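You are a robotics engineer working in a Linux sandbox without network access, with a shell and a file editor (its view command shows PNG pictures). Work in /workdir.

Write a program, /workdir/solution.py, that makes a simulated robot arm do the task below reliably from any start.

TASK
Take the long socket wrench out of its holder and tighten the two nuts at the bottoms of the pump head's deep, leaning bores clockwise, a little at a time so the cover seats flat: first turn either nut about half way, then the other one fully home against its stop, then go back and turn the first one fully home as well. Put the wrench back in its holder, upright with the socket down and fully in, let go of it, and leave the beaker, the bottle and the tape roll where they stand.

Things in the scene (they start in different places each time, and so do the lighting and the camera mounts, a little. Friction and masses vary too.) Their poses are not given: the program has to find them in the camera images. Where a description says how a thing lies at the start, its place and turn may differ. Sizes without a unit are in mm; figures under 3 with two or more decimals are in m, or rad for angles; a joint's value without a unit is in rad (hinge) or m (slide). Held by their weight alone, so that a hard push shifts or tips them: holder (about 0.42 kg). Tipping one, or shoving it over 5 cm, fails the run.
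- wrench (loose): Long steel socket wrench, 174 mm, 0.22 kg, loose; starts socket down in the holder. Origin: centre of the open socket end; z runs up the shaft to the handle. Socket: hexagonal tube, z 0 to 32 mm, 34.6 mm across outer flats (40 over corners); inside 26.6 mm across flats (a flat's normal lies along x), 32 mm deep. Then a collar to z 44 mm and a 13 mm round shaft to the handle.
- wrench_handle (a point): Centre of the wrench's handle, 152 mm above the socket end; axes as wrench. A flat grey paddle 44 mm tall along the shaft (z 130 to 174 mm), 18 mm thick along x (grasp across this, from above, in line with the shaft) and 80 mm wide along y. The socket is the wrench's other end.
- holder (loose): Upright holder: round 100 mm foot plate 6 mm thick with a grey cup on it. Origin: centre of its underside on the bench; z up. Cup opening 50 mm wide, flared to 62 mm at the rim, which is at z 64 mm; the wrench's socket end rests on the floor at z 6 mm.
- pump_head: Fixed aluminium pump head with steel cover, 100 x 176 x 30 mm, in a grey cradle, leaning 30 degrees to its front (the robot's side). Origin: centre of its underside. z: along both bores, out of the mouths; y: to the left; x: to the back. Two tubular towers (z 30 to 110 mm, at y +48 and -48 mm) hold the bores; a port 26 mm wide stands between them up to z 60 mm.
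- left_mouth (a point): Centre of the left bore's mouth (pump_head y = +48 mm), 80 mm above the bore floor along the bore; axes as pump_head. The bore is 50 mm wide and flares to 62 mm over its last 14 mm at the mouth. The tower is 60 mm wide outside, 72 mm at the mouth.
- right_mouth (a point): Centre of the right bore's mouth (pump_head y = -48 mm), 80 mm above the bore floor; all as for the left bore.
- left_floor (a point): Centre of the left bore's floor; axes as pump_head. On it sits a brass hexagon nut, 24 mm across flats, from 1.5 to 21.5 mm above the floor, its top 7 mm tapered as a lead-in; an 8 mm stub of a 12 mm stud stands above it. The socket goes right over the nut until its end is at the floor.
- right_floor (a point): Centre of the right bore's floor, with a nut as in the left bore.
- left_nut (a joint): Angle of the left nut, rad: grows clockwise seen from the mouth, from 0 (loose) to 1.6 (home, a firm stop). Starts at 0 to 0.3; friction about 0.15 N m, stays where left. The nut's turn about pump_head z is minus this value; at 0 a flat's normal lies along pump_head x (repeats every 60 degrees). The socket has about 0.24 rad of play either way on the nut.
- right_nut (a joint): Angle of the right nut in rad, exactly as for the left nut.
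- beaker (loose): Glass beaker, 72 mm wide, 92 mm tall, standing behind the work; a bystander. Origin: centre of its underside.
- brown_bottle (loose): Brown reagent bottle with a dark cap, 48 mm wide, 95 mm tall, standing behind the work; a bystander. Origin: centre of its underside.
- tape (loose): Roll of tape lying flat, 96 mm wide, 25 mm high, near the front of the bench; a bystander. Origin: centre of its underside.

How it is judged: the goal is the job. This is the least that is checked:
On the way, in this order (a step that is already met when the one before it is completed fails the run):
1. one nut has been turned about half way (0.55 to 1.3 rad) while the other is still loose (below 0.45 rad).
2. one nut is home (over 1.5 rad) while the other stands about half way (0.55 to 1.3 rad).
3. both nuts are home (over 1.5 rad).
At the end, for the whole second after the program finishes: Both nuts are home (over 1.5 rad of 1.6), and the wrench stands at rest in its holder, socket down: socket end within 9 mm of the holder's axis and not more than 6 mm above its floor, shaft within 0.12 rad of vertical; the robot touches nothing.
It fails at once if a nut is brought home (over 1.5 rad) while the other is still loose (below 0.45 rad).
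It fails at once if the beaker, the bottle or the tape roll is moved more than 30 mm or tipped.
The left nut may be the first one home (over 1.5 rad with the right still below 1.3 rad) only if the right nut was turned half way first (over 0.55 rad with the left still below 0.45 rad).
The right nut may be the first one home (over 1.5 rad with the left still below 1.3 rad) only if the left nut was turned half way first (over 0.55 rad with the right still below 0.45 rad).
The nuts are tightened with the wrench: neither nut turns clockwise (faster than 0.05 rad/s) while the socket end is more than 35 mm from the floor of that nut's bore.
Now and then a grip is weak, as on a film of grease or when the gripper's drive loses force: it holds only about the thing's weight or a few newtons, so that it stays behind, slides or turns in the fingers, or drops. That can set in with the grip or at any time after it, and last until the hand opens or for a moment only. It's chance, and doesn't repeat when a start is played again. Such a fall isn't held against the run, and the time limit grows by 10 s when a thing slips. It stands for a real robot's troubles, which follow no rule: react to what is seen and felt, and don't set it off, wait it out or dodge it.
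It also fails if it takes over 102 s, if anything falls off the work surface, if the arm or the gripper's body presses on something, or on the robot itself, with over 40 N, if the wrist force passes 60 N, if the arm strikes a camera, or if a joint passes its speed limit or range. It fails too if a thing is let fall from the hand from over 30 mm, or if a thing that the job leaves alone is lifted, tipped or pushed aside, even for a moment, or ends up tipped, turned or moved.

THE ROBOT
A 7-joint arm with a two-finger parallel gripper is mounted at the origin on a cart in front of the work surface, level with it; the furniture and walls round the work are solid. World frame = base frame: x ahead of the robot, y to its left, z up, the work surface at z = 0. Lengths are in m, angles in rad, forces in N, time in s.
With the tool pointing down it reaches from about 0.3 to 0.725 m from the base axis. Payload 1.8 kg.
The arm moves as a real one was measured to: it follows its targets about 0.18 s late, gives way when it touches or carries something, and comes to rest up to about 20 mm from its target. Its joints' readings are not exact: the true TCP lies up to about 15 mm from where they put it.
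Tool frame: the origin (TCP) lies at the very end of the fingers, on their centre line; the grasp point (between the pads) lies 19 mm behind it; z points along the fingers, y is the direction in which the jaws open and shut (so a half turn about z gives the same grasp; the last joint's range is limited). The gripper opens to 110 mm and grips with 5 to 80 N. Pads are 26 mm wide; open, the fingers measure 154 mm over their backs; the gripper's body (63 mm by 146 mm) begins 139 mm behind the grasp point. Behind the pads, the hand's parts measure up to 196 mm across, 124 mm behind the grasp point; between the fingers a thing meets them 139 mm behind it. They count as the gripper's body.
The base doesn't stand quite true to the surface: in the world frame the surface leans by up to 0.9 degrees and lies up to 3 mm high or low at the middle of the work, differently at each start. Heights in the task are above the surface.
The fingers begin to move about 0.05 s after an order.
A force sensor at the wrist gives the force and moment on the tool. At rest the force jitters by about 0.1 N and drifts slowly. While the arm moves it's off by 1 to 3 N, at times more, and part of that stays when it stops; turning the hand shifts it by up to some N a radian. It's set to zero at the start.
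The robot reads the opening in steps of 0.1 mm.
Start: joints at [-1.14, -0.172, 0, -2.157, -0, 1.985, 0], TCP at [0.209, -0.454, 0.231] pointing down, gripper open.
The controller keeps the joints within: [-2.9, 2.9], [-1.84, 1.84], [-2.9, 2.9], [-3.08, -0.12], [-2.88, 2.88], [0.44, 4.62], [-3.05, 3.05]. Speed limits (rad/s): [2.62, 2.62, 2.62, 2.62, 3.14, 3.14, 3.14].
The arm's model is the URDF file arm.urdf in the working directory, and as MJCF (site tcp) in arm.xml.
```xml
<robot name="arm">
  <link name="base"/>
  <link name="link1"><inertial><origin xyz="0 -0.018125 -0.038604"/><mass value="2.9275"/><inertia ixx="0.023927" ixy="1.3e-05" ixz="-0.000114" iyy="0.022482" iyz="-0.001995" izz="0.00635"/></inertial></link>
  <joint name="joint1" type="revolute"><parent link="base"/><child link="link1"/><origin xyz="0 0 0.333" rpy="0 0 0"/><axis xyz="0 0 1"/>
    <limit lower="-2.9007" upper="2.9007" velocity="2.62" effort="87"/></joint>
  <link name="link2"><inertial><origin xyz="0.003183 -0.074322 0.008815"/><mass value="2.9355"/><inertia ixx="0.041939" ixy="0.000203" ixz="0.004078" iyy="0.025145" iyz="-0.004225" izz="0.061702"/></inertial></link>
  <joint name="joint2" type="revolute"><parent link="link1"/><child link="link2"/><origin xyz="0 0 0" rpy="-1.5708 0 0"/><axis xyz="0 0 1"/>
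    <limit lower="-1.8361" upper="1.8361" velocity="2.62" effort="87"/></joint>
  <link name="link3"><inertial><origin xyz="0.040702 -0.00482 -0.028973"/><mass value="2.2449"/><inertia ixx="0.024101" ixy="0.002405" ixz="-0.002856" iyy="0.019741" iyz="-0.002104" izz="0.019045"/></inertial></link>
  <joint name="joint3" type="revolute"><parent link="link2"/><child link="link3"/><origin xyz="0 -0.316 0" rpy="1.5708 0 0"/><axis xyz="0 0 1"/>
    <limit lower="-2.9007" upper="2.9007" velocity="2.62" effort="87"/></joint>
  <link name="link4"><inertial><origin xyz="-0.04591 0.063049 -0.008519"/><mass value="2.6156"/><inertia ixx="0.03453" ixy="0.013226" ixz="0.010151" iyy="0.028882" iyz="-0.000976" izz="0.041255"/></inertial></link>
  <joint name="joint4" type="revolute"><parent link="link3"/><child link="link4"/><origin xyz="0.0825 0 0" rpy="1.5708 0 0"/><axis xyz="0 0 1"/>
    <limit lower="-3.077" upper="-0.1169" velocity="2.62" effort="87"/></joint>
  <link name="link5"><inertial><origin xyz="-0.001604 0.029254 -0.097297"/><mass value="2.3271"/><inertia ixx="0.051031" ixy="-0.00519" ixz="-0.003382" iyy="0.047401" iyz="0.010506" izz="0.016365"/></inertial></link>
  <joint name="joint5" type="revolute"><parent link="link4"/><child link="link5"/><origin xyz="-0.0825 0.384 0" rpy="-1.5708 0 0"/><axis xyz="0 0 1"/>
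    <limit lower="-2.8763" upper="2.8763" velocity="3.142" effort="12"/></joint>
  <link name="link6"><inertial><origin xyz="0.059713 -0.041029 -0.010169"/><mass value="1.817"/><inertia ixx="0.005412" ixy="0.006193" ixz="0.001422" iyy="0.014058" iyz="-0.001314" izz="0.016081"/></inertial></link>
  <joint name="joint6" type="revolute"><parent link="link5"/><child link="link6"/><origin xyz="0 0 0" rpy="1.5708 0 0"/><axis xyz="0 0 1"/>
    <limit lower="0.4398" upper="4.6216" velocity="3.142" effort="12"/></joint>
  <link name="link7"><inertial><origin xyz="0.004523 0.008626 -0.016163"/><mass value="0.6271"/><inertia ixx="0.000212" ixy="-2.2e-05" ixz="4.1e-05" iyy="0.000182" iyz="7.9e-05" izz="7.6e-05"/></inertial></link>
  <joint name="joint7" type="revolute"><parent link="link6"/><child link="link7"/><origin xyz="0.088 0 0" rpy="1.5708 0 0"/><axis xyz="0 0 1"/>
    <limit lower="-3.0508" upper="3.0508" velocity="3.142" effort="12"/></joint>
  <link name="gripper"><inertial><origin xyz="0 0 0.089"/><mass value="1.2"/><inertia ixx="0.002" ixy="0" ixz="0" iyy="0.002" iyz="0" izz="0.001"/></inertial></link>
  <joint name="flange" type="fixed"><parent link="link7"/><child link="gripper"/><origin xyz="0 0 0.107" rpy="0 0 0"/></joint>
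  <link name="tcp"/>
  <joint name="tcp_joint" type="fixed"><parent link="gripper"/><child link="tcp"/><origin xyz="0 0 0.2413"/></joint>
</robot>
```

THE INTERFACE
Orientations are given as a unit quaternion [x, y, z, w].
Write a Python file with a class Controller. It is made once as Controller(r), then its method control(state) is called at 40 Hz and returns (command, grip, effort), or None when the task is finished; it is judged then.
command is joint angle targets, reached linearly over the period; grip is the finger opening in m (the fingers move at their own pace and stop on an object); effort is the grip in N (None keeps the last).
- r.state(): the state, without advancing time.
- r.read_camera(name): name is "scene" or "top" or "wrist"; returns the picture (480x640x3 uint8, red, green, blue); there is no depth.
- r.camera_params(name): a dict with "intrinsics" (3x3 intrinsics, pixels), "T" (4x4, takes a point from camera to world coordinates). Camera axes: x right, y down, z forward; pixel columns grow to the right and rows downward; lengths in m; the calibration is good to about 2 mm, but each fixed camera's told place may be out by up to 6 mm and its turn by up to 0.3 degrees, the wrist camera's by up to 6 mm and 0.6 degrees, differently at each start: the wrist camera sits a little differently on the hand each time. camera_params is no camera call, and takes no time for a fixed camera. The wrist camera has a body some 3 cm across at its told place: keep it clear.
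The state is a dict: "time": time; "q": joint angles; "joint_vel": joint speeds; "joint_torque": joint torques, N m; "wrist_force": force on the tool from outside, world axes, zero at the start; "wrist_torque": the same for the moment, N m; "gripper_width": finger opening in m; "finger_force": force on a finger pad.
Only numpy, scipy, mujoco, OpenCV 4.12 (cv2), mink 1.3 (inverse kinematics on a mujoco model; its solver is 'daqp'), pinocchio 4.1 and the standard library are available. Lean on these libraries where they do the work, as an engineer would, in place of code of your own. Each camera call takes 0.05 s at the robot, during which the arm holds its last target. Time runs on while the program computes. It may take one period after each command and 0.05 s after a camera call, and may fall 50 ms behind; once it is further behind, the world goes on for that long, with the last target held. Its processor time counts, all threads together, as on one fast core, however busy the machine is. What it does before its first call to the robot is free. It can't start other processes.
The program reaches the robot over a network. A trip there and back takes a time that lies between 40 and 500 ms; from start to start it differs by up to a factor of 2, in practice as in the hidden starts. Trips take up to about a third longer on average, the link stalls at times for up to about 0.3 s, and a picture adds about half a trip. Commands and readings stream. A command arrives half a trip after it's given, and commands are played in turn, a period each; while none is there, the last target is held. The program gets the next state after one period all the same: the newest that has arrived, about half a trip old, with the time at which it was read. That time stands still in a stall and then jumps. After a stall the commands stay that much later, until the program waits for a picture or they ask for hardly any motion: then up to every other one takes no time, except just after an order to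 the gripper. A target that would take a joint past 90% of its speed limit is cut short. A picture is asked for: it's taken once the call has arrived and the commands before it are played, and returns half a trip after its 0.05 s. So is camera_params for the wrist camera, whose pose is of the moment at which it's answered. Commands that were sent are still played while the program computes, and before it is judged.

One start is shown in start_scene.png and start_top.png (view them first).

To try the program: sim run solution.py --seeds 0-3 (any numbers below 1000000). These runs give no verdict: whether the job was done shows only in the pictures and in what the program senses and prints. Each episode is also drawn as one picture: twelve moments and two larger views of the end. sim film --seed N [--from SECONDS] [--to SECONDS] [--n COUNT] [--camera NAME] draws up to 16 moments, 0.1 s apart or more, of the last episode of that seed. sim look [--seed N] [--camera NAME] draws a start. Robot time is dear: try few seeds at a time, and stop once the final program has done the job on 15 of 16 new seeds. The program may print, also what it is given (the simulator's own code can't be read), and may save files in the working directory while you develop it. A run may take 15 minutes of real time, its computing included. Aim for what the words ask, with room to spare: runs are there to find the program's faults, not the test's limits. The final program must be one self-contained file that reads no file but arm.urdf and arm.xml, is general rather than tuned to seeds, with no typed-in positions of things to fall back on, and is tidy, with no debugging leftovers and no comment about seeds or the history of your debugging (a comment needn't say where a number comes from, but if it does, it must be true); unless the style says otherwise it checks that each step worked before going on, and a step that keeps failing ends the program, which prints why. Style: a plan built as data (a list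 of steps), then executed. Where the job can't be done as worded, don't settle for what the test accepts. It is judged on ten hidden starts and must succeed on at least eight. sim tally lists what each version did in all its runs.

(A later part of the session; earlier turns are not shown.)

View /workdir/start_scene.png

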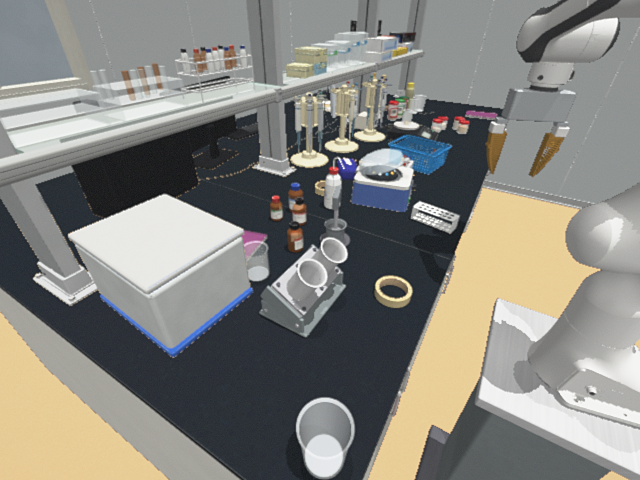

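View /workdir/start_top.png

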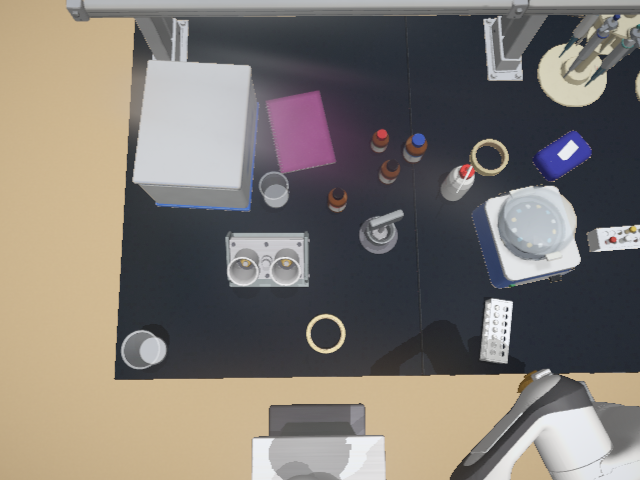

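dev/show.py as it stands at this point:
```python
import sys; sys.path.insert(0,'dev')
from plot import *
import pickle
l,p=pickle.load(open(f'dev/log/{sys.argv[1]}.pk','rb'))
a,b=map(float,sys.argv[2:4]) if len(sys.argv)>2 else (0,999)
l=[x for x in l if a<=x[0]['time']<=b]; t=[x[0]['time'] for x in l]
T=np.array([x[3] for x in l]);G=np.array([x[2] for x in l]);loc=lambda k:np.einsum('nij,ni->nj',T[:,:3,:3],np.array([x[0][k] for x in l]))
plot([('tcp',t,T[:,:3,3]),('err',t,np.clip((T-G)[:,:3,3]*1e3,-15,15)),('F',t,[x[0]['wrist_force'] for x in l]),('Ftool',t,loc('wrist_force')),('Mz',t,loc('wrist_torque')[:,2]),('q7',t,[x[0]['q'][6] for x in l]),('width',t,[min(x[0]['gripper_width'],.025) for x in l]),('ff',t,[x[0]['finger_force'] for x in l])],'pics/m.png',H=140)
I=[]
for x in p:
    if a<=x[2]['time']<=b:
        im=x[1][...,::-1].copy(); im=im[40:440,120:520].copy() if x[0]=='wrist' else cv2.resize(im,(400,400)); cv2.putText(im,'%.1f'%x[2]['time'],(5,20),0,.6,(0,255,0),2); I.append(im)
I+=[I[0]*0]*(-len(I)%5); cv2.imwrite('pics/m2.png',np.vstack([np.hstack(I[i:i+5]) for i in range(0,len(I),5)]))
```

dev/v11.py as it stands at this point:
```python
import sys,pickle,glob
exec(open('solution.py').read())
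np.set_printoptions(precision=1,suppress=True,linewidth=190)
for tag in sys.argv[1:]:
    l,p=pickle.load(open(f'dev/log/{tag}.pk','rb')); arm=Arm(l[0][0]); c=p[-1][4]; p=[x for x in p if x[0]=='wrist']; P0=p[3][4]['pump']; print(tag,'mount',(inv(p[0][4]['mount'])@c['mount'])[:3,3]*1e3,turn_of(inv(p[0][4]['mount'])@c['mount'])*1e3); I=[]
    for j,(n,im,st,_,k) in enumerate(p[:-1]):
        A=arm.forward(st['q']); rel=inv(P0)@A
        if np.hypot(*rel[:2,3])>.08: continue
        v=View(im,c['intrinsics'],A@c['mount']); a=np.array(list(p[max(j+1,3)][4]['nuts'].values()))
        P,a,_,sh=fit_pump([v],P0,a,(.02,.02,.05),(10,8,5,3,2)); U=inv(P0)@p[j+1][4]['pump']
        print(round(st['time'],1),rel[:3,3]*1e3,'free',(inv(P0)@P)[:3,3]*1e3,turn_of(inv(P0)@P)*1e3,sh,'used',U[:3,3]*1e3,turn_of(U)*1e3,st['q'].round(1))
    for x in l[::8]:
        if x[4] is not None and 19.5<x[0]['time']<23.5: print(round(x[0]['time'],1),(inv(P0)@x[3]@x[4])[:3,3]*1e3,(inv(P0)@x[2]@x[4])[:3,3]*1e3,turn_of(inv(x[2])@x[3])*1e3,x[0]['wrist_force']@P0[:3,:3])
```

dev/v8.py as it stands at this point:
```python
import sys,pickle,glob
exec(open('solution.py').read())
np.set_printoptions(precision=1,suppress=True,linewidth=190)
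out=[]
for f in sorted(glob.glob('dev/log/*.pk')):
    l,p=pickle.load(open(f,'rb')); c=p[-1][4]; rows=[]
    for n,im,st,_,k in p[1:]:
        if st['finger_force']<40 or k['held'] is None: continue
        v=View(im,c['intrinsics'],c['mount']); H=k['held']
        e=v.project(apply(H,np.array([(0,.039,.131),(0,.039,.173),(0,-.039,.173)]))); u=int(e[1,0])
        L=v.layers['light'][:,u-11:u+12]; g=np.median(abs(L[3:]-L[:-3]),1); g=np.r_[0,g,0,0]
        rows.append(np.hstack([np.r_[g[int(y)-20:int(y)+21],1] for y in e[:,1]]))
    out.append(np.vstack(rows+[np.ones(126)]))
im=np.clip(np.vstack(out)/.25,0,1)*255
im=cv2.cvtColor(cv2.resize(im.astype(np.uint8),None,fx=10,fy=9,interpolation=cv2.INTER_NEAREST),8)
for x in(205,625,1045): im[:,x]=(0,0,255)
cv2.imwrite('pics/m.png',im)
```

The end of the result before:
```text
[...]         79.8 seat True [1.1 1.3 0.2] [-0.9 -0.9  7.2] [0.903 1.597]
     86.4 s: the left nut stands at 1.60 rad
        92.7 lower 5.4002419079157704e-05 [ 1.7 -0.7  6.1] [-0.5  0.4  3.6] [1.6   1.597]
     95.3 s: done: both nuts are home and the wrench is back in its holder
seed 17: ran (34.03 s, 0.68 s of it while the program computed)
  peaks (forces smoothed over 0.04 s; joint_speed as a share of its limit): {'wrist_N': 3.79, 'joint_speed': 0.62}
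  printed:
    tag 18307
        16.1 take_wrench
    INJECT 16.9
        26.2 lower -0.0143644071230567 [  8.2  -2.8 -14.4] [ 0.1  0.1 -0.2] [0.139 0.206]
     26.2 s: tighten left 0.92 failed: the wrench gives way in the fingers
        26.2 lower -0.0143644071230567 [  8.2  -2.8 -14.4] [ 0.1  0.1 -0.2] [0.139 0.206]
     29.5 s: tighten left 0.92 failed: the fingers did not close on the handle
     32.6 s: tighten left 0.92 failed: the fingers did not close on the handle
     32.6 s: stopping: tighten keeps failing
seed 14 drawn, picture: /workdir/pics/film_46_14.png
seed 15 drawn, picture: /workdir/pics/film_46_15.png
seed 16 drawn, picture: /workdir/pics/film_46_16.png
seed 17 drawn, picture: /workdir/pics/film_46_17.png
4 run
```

```bash
cd /workdir; python dev/show.py 02031 10 34; cp pics/m2.png pics/m3.png; cp pics/m.png pics/m4.png;  python dev/show.py 02995 9 50; sed -i "s/arm.forward(st\['q'\])/arm.forward(st['q']+JOINT_OFFSET)/" dev/v11.py; python dev/v11.py 02031
```

View /workdir/pics/m3.png

View /workdir/pics/m2.png

```text
02031 mount [ 3.9  1.7 -0.5] [8.9 1.5 0.8]
3.7 [ -0.5   2.2 169. ] free [0.4 0.1 1.4] [-1.2  3.2 -3.6] [1.  0.5 0.6 0.9] used [-1.4  0.7  0.7] [-6.7  1.1  7.2] [-0.3 -0.6 -0.  -2.8 -0.1  2.7 -0.8]
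5.1 [ -1.6   1.8 170.4] free [-0.5  0.4 -0.6] [1.  1.5 0.6] [0.9 0.8 0.9 0.9] used [-1.4  0.7  0.7] [-6.7  1.1  7.2] [-0.3 -0.6 -0.  -2.8 -0.1  2.7  0.1]
6.5 [ -1.6   1.8 170.4] free [-0.  -0.  -0.4] [ 1.7  0.6 -0.8] [0.6 0.9 1.  0.5] used [-0. -0. -0.] [-0.  0.  0.] [-0.3 -0.6 -0.  -2.8 -0.1  2.7  1. ]
18.3 [  0.5  -0.5 235.8] free [-0.4  0.6 -0.2] [ 1.   1.5 -6. ] [1.  0.8 1.  0.8] used [-0.4  0.6 -0.2] [ 1.   1.1 -5.7] [-0.3 -0.8 -0.  -2.7 -0.   2.5  0.1]
19.9 [ -0.4  47.5 225.6] free [-1.1  0.8 -0.9] [ 0.5  2.9 -4.3] [0.6 0.4 0.6 1. ] used [-1.   0.8 -0.7] [ 0.9  1.7 -4.5] [-0.2 -0.7 -0.  -2.7 -0.1  2.5 -0.1]
19.9 [ 0.6 48.3 95.6] [-0.  48.5 94.8] [ 1.   1.2 -0.6] [-1.9 -0.2 -1.8]
20.1 [ 0.1 48.5 95.4] [-0.6 48.7 94.4] [1.3 1.2 0.1] [-1.8 -0.1 -1.7]
20.3 [ 0.  49.  95.4] [-0.6 48.7 91.3] [1.3 1.2 1.9] [-1.6 -0.1 -1.6]
20.5 [ 0.4 48.6 94.8] [-0.6 48.8 79.3] [-1.3  1.8  5.3] [-1.5 -0.3 -0.6]
20.7 [ 1.5 50.2 83. ] [-0.6 48.8 67.3] [-0.2  8.3  3.9] [-1.9  0.  -1. ]
20.9 [ 0.  50.1 67.4] [-0.6 48.8 55.3] [1.4 4.8 3.2] [-1.7 -0.  -1.3]
21.1 [ 1.9 50.4 56.1] [-0.7 48.8 43.3] [1.5 6.3 1.6] [-1.7 -0.5 -1.7]
21.3 [ 2.1 50.2 44. ] [-0.7 48.8 31.4] [1.2 5.1 2.7] [-1.5 -0.5 -1.3]
21.5 [ 1.  50.3 31.4] [-0.7 48.8 21.3] [1.5 5.  3. ] [-2.  -0.1 -1.7]
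21.7 [ 1.7 50.6 21.2] [-0.7 48.8 13.5] [1.4 7.  3. ] [-5.3 -0.6 17.6]
21.9 [ 3.8 50.4 16.8] [ 1.  48.2  9.4] [ -0.9  10.2 142.8] [-1.7 -0.4 -1.4]
22.1 [ 5.5 50.7 10.8] [ 2.2 51.8  5.4] [ -1.2  12.8 -65.4] [-0.7  0.4 -1.8]
22.3 [ 6.  51.6  6.4] [-3.1 55.   1.5] [   1.1    7.3 -214.8] [-0.2 -1.1 -0.8]
22.5 [ 5.1 51.4  2.7] [-2.5 50.6 -2.5] [ -6.5   9.9 114. ] [ 0.8 -3.1 -0.4]
22.7 [ 5.4 50.   0.7] [-1.  49.1 -6.5] [-7.1 16.8 73.1] [-1.5 -0.7 -1.4]
22.9 [ 8.1 49.3  0.4] [ 7.5 49.3 -1.7] [ -3.1  17.7 -85.5] [-3.3  0.   7.1]
23.1 [ 8.1 48.9  1.6] [ 7.5 49.3 -1.7] [   0.3   10.7 -206.6] [-2.   0.8 -1.5]
23.3 [ 7.8 48.5  2.3] [ 7.5 49.3 -1.7] [   1.     4.9 -175.1] [-2.6 -1.2 -1.4]
23.5 [ 7.7 48.3  2.2] [ 7.5 49.3 -1.7] [   1.8    4.5 -175.7] [-2.1 -1.9 -0.8]
```

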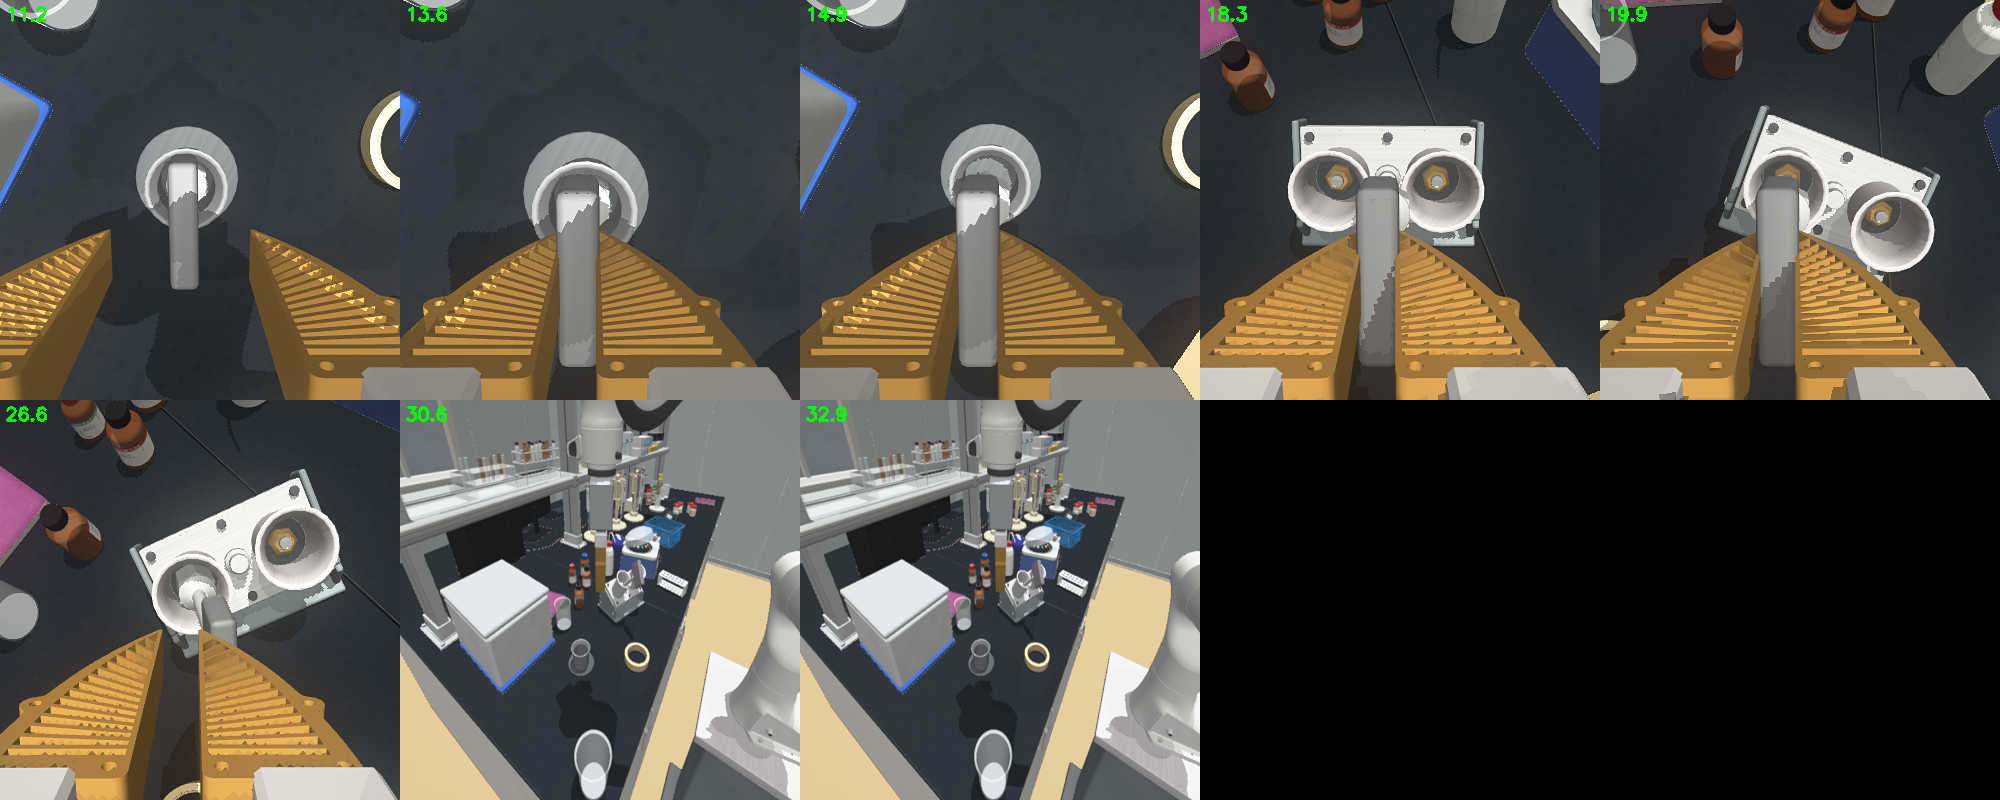

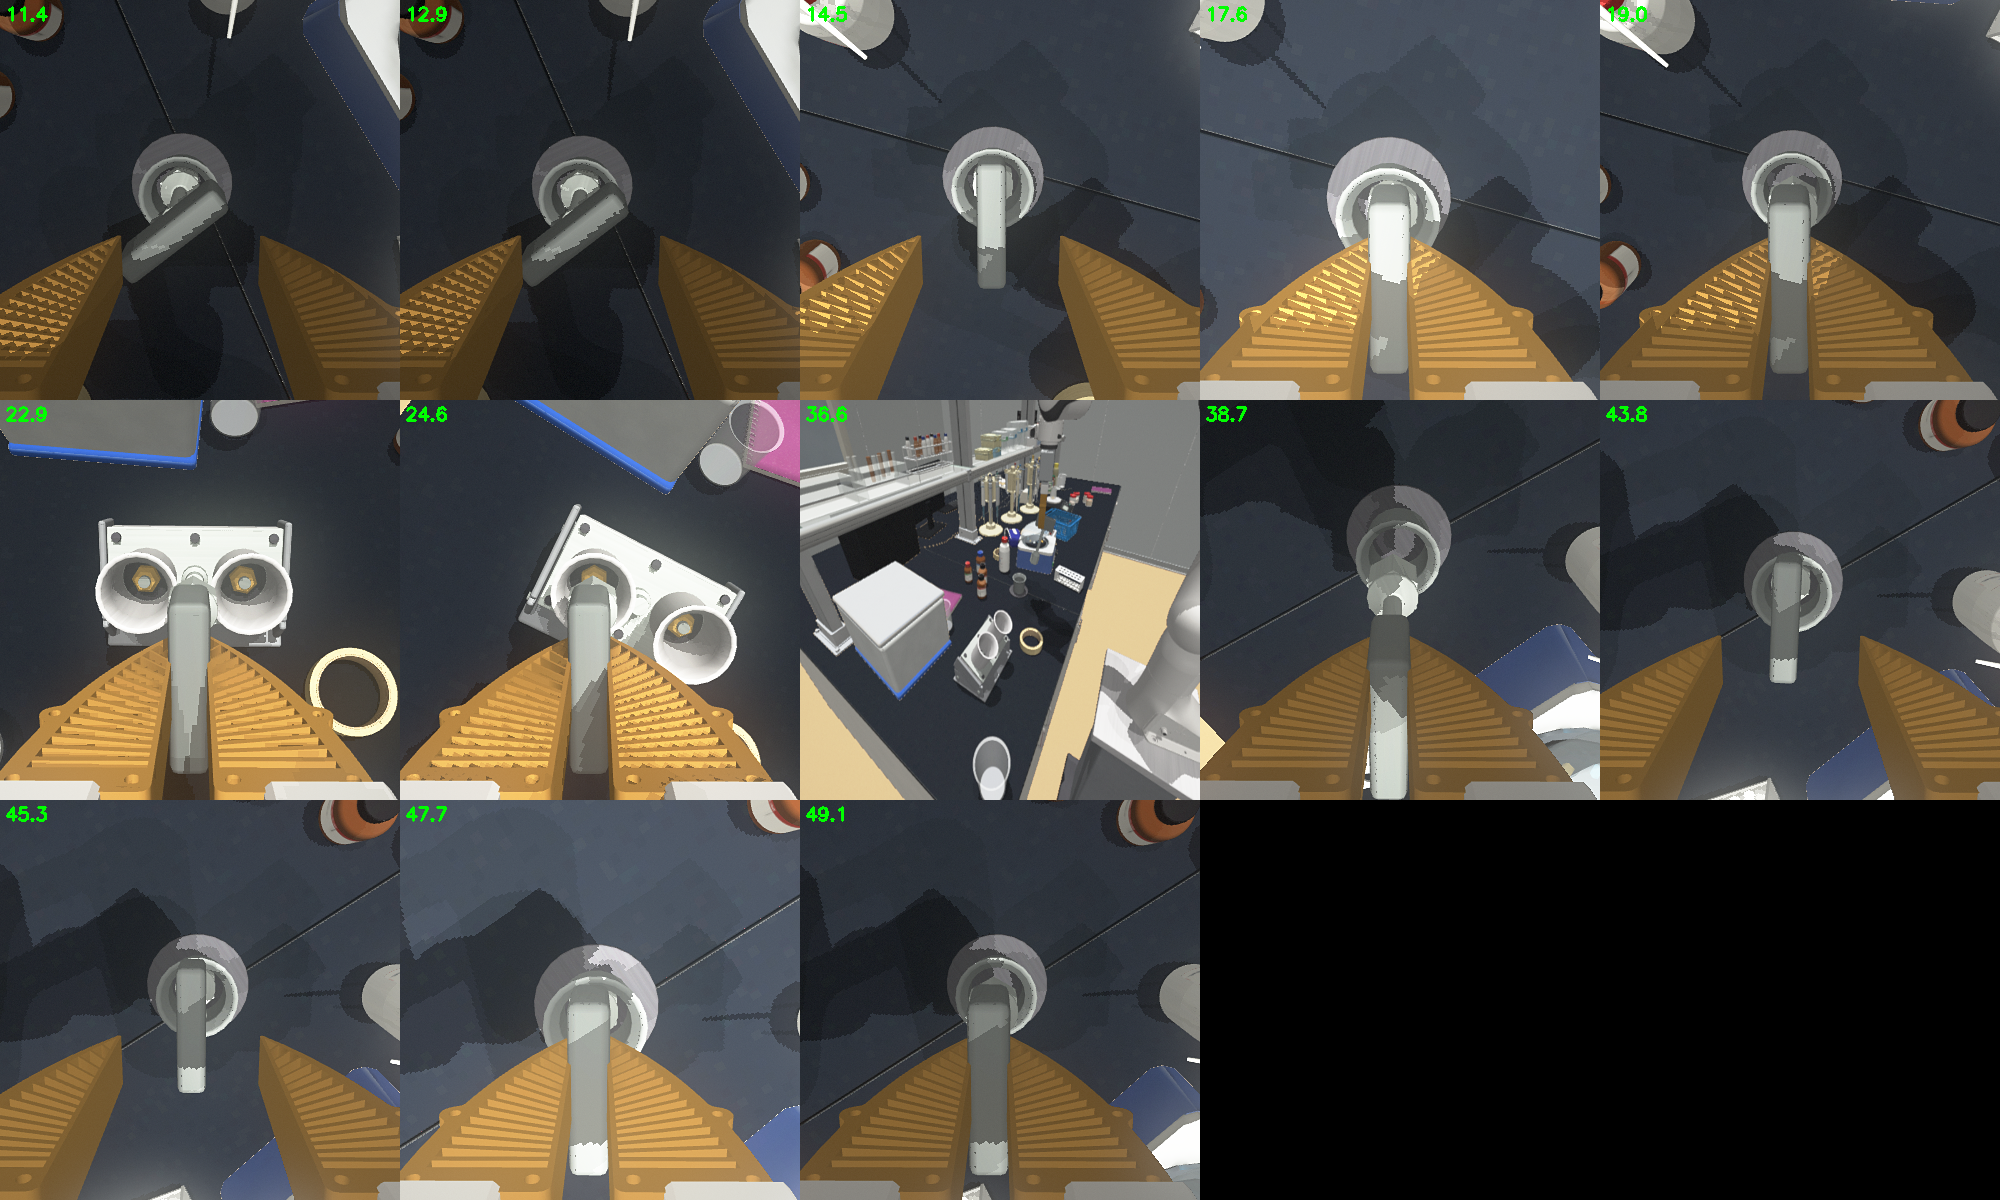

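```bash
cd /workdir; cat > dev/v14.py <<'E'
import sys,pickle,glob
exec(open('solution.py').read())
np.set_printoptions(precision=1,suppress=True,linewidth=220,sign=' ')
for f in sorted(glob.glob('dev/old/*.pk'))+['dev/log/02031.pk']:
    l,p=pickle.load(open(f,'rb')); arm=Arm(l[0][0]); c=p[-1][4]; p=[x for x in p if x[0]=='wrist']; FK=lambda st:arm.forward(st['q']+JOINT_OFFSET)
    old='old' in f; K=c['intrinsics']; M=c['mount']; cor=(lambda T,st:FK(st)@inv(arm.forward(st['q']))@T) if old else (lambda T,st:T)
    res=[]
    for n,im,st,_,k in p:
        if st['finger_force']<40 or k['held'] is None: continue
        A=FK(st); P=cor(k['pump'],st); rel=inv(P)@A
        if .03<abs(rel[1,3])<.06 and abs(rel[0,3])<.02 and rel[2,3]<.231:
            P=fit_pump([View(im,K,A@M)],P,np.array(list(k['nuts'].values())),(.01,.004,.01),(8,5,3,2))[0]@pose((0,np.sign(rel[1,3])*.048,0))
            for x in l:
                if st['time']<x[0]['time']<st['time']+6 and (inv(P)@FK(x[0])@along_z(.13))[2,3]<.006:
                    res.append((inv(FK(x[0]))@P)[:2,3]*1e3); break
    k=p[5][4]; T=FK(p[5][2]); H=pose(cor(k['holder'],p[4][2])[:3,3]); W=T@k['held']; W=pose(W[:3,3],(0,0,heading(W)))
    V=[View(x[1],K,FK(x[2])@M) for x in p[3:6]]; out=[]
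    for vs in(V[:1],V[1:2],V[:2]):
        x,sh=fit(vs,lambda x:holder_parts(pose(x[:3])@H)+handle_parts(pose(x[[3,4,2]])@W@spin(x[5])),[.02]*5+[.2],(10,5,3,2))
        out.append(np.r_[apply(inv(T),W[:3,3]+x[[3,4,2]])[0],apply(inv(T),H[:3,3]+x[:3])[0],x[2]]*1e3)
    x,sh=fit(V[2:],lambda x:holder_parts(pose(x[:3])@H),[.02]*3,(10,5,3,2))
    print(f[-8:-3],'true x',np.array(res)[:,0],'y',np.array(res)[:,1].mean().round(1),'| plumb,holder,z:',*out,'| holder at grasp',apply(inv(T),H[:3,3]+x[:3])[:2]*1e3,(x[2]*1e3).round(1),'tilt',T[2,:2]*150)
E
OMP_NUM_THREADS=1 python dev/v14.py
```

```text
02664 true x [-2.  -3.7 -2.6] y -2.3 | plumb,holder,z: [-1.5 -3.9  0.2] [-1.3 -3.2 -0.3] [-1.4 -3.5 -0.2] | holder at grasp [-2.7 -0.7] -0.6 tilt [-2.2 -0.7]
06088 true x [ 3.6  1.7  2.2] y -1.5 | plumb,holder,z: [ 1.8  3.   0.5] [ 4.3  3.1  5.5] [ 1.8  2.8  0.6] | holder at grasp [ 2.6 -2.3] 4.1 tilt [ 0.8  1.7]
08171 true x [ 7.7  6.4  5.5] y 1.6 | plumb,holder,z: [ 0.5  1.9  2.2] [ 4.8  5.   8. ] [ 1.8  2.2  1.8] | holder at grasp [ 5.3 -0.1] 8.5 tilt [-0.3 -4.5]
08524 true x [-2.3 -1.4 -2.5] y -1.3 | plumb,holder,z: [-1.3 -1.8  3.9] [ 3.6 -1.5  5.1] [-2.7 -2.1 -0.3] | holder at grasp [-0.9 -1.2] 1.4 tilt [-0.3 -0.5]
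14195 true x [-1.6 -1.6 -1.5] y -1.2 | plumb,holder,z: [ 3.1  2.2 -2. ] [ 1.   0.1  0.2] [ 3.   1.1  0.1] | holder at grasp [-0.  -1.3] -0.4 tilt [-0.6 -0.6]
17190 true x [ 3.6  2.5  1.3] y -2.4 | plumb,holder,z: [ 0.9  3.5 -1.2] [ 4.8  3.   1. ] [ 0.4  3.  -3.2] | holder at grasp [ 2.8 -3.5] 1.0 tilt [ 1.9  0.3]
25294 true x [ 2.4  2.7  1.7] y -2.2 | plumb,holder,z: [ 4.1  4.8 -2.7] [ 3.9  4.  -0.3] [ 4.   4.4  0. ] | holder at grasp [ 3.7 -0.7] 0.2 tilt [-0.2 -2.3]
29444 true x [-2.8 -1.7 -3. ] y -1.6 | plumb,holder,z: [-1.9 -3.1 -2.6] [ 0.8 -1.   0.6] [-1.7 -2.1  0.1] | holder at grasp [-0.9 -0.1] -1.7 tilt [-0.9  1.6]
38256 true x [-0.  -1.4 -1.3] y -0.2 | plumb,holder,z: [ 1.8  2.4 -2. ] [ 5.4  1.4  1.5] [ 1.9  1.8  0.7] | holder at grasp [ 1.2 -1.2] -0.4 tilt [ 0.4 -1.2]
40136 true x [ 1.8  0.4  0. ] y -1.4 | plumb,holder,z: [ 1.4  1.3 -2. ] [ 1.8  0.9  0.6] [ 1.7  1.2  0.6] | holder at grasp [ 1.1 -3.3] -1.0 tilt [-0.3 -0.9]
92363 true x [-3.8 -3.5 -6.1] y -2.3 | plumb,holder,z: [ 0.   1.2  2.7] [ 5.   1.2  2.6] [-0.1  1.1  1. ] | holder at grasp [ 0.7 -3.7] 1.9 tilt [ 0.6  1.9]
92819 true x [ 1.5  2.1 -1.9] y -2.2 | plumb,holder,z: [ 2.9  2.8  0.7] [ 2.   1.5 -0.6] [ 2.6  2.2  0.6] | holder at grasp [ 1.9 -1.6] 0.1 tilt [-0.6  1. ]
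95063 true x [-4.1 -2.7 -4.2] y -2.2 | plumb,holder,z: [-5.  -4.5  1. ] [ 1.7 -2.8  3.8] [-4.8 -4.1 -1. ] | holder at grasp [-2.5 -1.1] 2.3 tilt [ 1.1 -0.5]
02031 true x [-6.3] y 0.5 | plumb,holder,z: [ 3.7  1.8 -1.2] [ 2.9  0.9 -1.9] [ 3.7  1.7 -0.1] | holder at grasp [ 1.6 -0.7] -2.5 tilt [-2.7 -1.2]
```

```bash
cd /workdir; cat > dev/v15.py <<'E'
import sys,pickle,glob
exec(open('solution.py').read())
np.set_printoptions(precision=1,suppress=True,linewidth=220,sign=' ')
for f in sorted(glob.glob('dev/old/*.pk'))+sorted(glob.glob('dev/log/*.pk')):
    l,p=pickle.load(open(f,'rb')); c=p[-1][4]; p=[x for x in p if x[0]=='wrist']; m=None; R=[]
    for n,im,st,_,k in p:
        if k['held'] is None or st['gripper_width']>.03: m=None if not R else m; continue
        v=View(im,c['intrinsics'],c['mount'])
        if m is None: m=HandleMarks(v,k['held'])
        s=m.steps(v); cen=lambda r:(s[r-5:r+6]**2@np.arange(-5,6))/(s[r-5:r+6]**2).sum()
        R.append((cen(m.near),cen(m.far),m.moved(v)))
    R=np.array(R); print(f[-8:-3],m.far-m.near,'B',R[:,0],'C',R[:,1],R[:,2].astype(int))
E
python dev/v15.py; python dev/show.py 92363 10 33
```

View /workdir/pics/m4.png

```text
02664 175 B [ 0.6  0.6  0.3  0.3 -0.  -0.  -0.1 -0.  -0.1  0.3] C [ 0.4  0.4  0.1  0.2  0.3  0.4  0.3  0.4  0.3  0.5] [ 0  0  0  0  0  0  0  0  0  0]
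06088 178 B [-0.2  1.   0.5  0.6  0.5  0.5  0.5  0.5  0.5  1.1] C [-0.3 -0.2 -1.8  0.  -0.2  0.  -0.9 -0.  -1.8  0. ] [ 0  0  0  0  0  0  0  0  0  1]
08171 180 B [ 0.8  0.7  0.9  0.9  1.   1.   1.   1.   0.9  0.8] C [-0.2 -0.2 -0.  -0.  -0.  -0.   0.   0.2  0.  -0.1] [ 0  0  0  0  0  0  0  0  0  0]
08524 176 B [ 0.4  0.8  0.7  0.7  0.3  0.5  0.3  0.3  0.3  0.4] C [-0.  -0.1  0.2  0.2  0.4  0.3  0.4  0.3  0.4  0.4] [ 0  0  0  0  0  0  0  0  0  0]
14195 175 B [ 0.7  0.6  0.4  0.4  0.4  0.4  0.3  0.2  0.2  0.5] C [-0.4 -0.5 -0.8 -0.3 -0.7 -0.3 -0.6 -0.1 -0.6 -0.1] [ 0  0  0  0  0  0  0  0  0  0]
17190 176 B [ 0.1  0.2 -0.  -0.1 -0.  -0.1 -0.3 -0.3 -0.4 -0. ] C [ 0.1  0.   1.4  0.2 -0.2  0.3  1.5  0.7  0.3  0.5] [ 0  0  0  0  0  0  0  0  0  0]
25294 176 B [ 0.1  0.1  0.1  0.1 -0.1 -0.1 -0.2 -0.1 -0.9 -0.7] C [ 0.8  0.5  0.3  0.4  0.5  0.6  0.6  0.7  0.6  0.9] [ 0  0  0  0  0  0  0  0  0  0]
29444 172 B [ 0.4  0.4  0.5  0.5  0.3 -0.4  0.2  0.4  0.1  0.3] C [-0.1 -0.2  0.1  0.1  0.2  0.2  0.4  0.4  0.4  0.1] [ 0  0  0  0  0  0  0  0  0  0]
38256 174 B [ 0.4  0.3  0.4  0.4 -0.1  1.3 -0.1  0.  -0.1 -0.2 -0.   1.4  0.2] C [-0.1 -0.1  0.1  0.3  0.5  0.3  0.5  0.1  0.3  0.5 -0.1  0.3  0.3] [ 0  0  0  0  0  0  0  0  0  0  0  0  0]
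40136 177 B [ 0.8  0.8  0.7  0.7  0.8  0.8  0.8  0.8  0.6  0.7] C [-0.1 -0.1 -0.2  0.1 -0.2 -0.1 -0.2  0.   0.   0.2] [ 0  0  0  0  0  0  0  0  0  0]
92363 176 B [ 0.1  0.2 -3.3 -2.4 -3.4 -3.3 -3.2 -2.8 -3.3 -3.4 -3.3 -3.2 -3.3] C [ 0.3  0.3 -0.4 -0.4 -0.3 -0.4 -0.4  0.2 -0.4 -0.3 -0.4 -0.4 -0.6] [ 0  0  0  0  0  0  0  0  0  0  0  0  0]
92819 178 B [ 0.4  0.3 -0.2 -0.2 -0.4 -0.4 -0.4 -0.4 -1.9 -1.4] C [-0.1 -0.1 -0.1 -0.3  0.2 -0.3  0.2 -0.   0.2  0. ] [ 0  0  0  0  0  0  0  0  0  0]
95063 174 B [ 0.5  0.5  0.7  0.4  0.7  0.3  0.7  0.8  0.6  0.5] C [-0.1 -0.2 -0.2 -0.2 -0.  -0.2  0.  -0.2  0.  -0.3] [ 0  0  0  0  0  0  0  0  0  0]
02031 175 B [ 0.5  0.6 -2.8 -2.8  2.7] C [-0.2 -0.2 -1.  -1.  -0.3] [ 0  0  0  0  1]
02995 169 B [-0.2  0.1  0.   0.  -1.2 -0.1 -0.2  0.1 -0.4 -0.4 -0.5 -0.5 -0.4 -0.5 -0.4 -0.3 -0.5 -0.4] C [ 0.5  0.5  0.4  0.7 -1.   2.2  2.   1.7  2.5  2.4  1.9  2.1  2.3  1.7  2.4  2.4  2.3  2.3] [ 0  0  0  0  1  0  0  0  0  0  0  0  0  0  0  0  0  0]
18307 174 B [ 0.4  0.4 -2.7 -1.1] C [-0.3 -0.4  0.1  0.4] [ 0  0  0  0]
92363 175 B [ 0.7 -0.8  0.4  0.8] C [ 0.1 -0.4  0.6 -0.2] [ 0  0  0  0]
```

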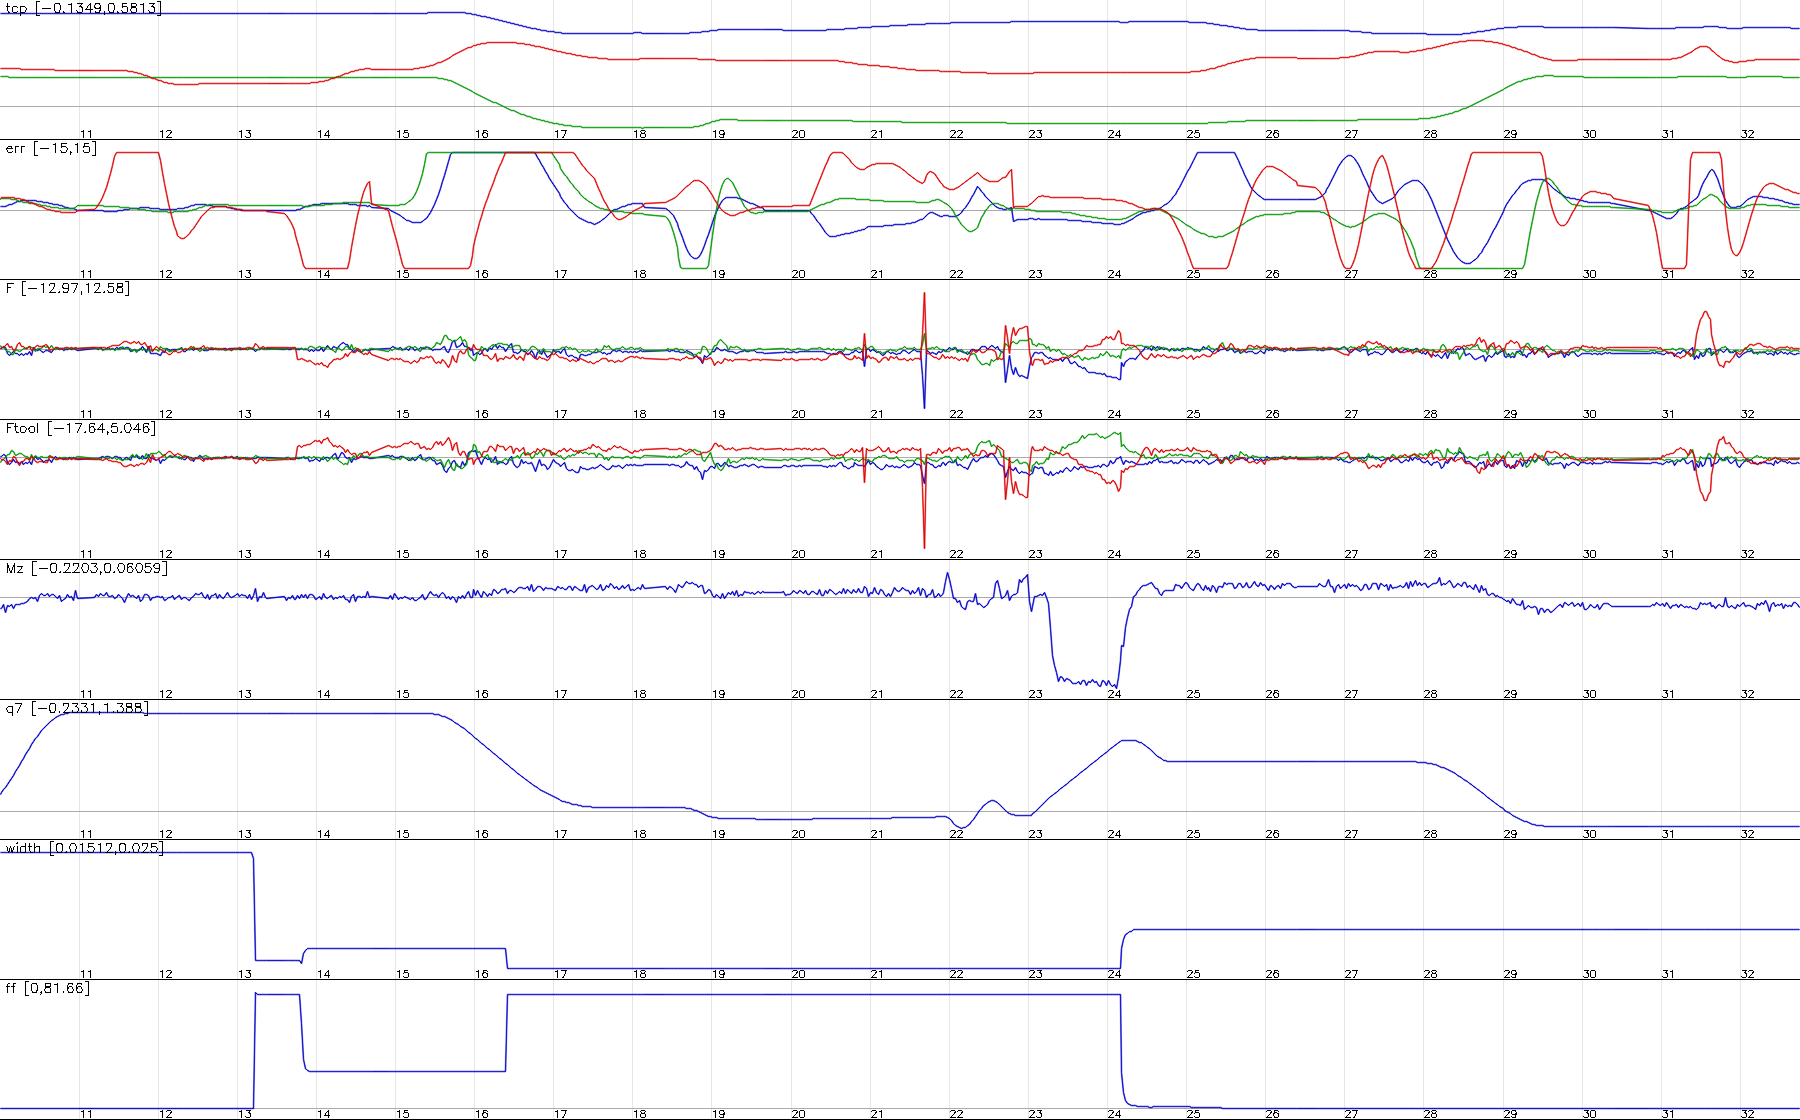

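```bash
cd /workdir; cat > dev/ff.py <<'E'
import sys,pickle,glob,numpy as np
for f in sum([sorted(glob.glob(a)) for a in sys.argv[1:]],[]):
    l,p=pickle.load(open(f,'rb')); out=[];last=(0,1)
    for x in l:
        s=x[0]; cur=(s['finger_force'],s['gripper_width'])
        if cur[1]<.025 and (abs(cur[0]-last[0])>4 or abs(cur[1]-last[1])>.00015): out.append('%.2f:%.1fN/%.1f'%(s['time'],cur[0],cur[1]*1e3)); last=cur
    print(f[-12:],*out[:24])
E
python dev/ff.py 'dev/old/*' 'dev/log/*'
```

```text
old/02664.pk 13.52:0.0N/24.4 13.54:83.7N/15.8 53.92:0.4N/18.9 53.95:0.0N/25.0
old/06088.pk 11.56:3.2N/21.1 11.58:80.0N/15.8 50.18:31.1N/16.5 50.21:0.0N/20.7
old/08171.pk 12.54:0.3N/24.4 12.57:82.7N/15.8 70.72:11.0N/17.6 70.74:0.0N/22.7
old/08524.pk 14.68:1.1N/21.1 14.71:80.0N/15.8 56.57:33.2N/16.5 56.59:0.0N/20.7
old/14195.pk 13.27:4.4N/17.7 13.29:80.8N/15.8 52.83:11.1N/17.4 52.85:0.0N/22.7
old/17190.pk 13.83:0.2N/24.4 13.86:82.6N/15.8 55.16:10.8N/17.6 55.18:0.0N/22.7
old/25294.pk 13.01:3.4N/17.7 13.03:80.0N/15.8 54.76:9.9N/17.4 54.78:0.0N/22.7
old/29444.pk 14.03:0.2N/21.1 14.05:80.0N/15.8 55.90:33.2N/16.5 55.92:0.0N/20.7
old/38256.pk 13.87:0.0N/21.1 13.89:80.0N/15.8 57.44:27.9N/16.3 57.47:0.0N/20.7
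old/40136.pk 11.00:0.4N/21.1 11.03:80.1N/15.8 50.21:33.4N/16.5 50.23:0.0N/20.7
old/92363.pk 12.78:7.6N/17.7 12.81:80.0N/15.8 14.43:26.8N/16.7 16.05:81.6N/15.4 16.07:80.0N/15.1 56.20:17.0N/16.9 56.23:0.0N/22.1
old/92819.pk 12.95:1.0N/21.1 12.97:80.9N/15.8 55.41:30.6N/16.5 55.43:0.0N/20.7
old/95063.pk 13.10:0.0N/24.4 13.12:83.4N/15.8 52.98:0.4N/18.9 53.00:0.0N/25.0
log/02031.pk 13.20:0.0N/24.4 13.22:81.7N/15.8 13.82:59.8N/15.5 13.84:34.0N/16.3 13.87:28.1N/16.6 16.42:80.0N/15.1 24.18:24.9N/16.7 24.21:11.1N/17.6 24.23:5.3N/18.0 24.28:2.5N/18.2
log/02995.pk 17.16:3.9N/21.1 17.18:79.9N/15.8 26.00:31.5N/16.3 26.02:14.8N/17.3 26.05:5.3N/17.8 26.10:0.2N/18.1 26.23:0.2N/18.4 28.60:0.0N/18.9 28.62:0.0N/23.1 30.18:0.4N/19.7 30.20:79.9N/15.8 41.79:27.7N/16.3 41.82:0.0N/20.7 47.23:0.0N/21.1 47.26:80.0N/15.8 93.23:27.6N/16.5 93.26:0.0N/20.7
log/18307.pk 14.17:0.0N/21.1 14.19:80.0N/15.8 17.14:33.3N/16.2 17.17:17.8N/17.1 17.19:9.2N/17.6 17.22:4.7N/17.8 17.39:0.6N/18.0 26.73:0.0N/18.5 26.76:0.0N/22.7 28.31:0.0N/19.7 28.33:0.0N/11.6 28.36:0.0N/6.9 28.38:0.0N/4.0 28.41:0.0N/2.4 28.43:0.0N/1.5 28.46:0.0N/0.8 28.48:0.0N/0.5 30.01:0.0N/1.1 30.03:0.0N/5.3 30.06:0.0N/12.0 30.08:0.0N/20.4 31.38:0.0N/19.7 31.41:0.0N/11.6 31.43:0.0N/6.9
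log/92363.pk 12.50:3.5N/17.7 12.53:80.0N/15.8 13.00:28.2N/16.7 13.03:8.2N/17.7 13.06:1.9N/18.0 13.11:0.6N/18.2 24.85:0.0N/19.8 26.28:0.0N/23.2 26.30:0.0N/16.5 26.32:0.0N/9.7 26.35:0.0N/5.8 26.38:0.0N/3.4 26.41:0.0N/1.8 26.43:0.0N/0.9 26.45:0.0N/0.7 26.48:0.0N/0.4 28.00:0.0N/2.0 28.02:0.0N/7.3 28.05:0.0N/14.7 28.07:0.0N/23.4 29.23:0.0N/13.9 29.25:0.0N/9.7 29.27:0.0N/5.8 29.30:0.0N/3.4
```

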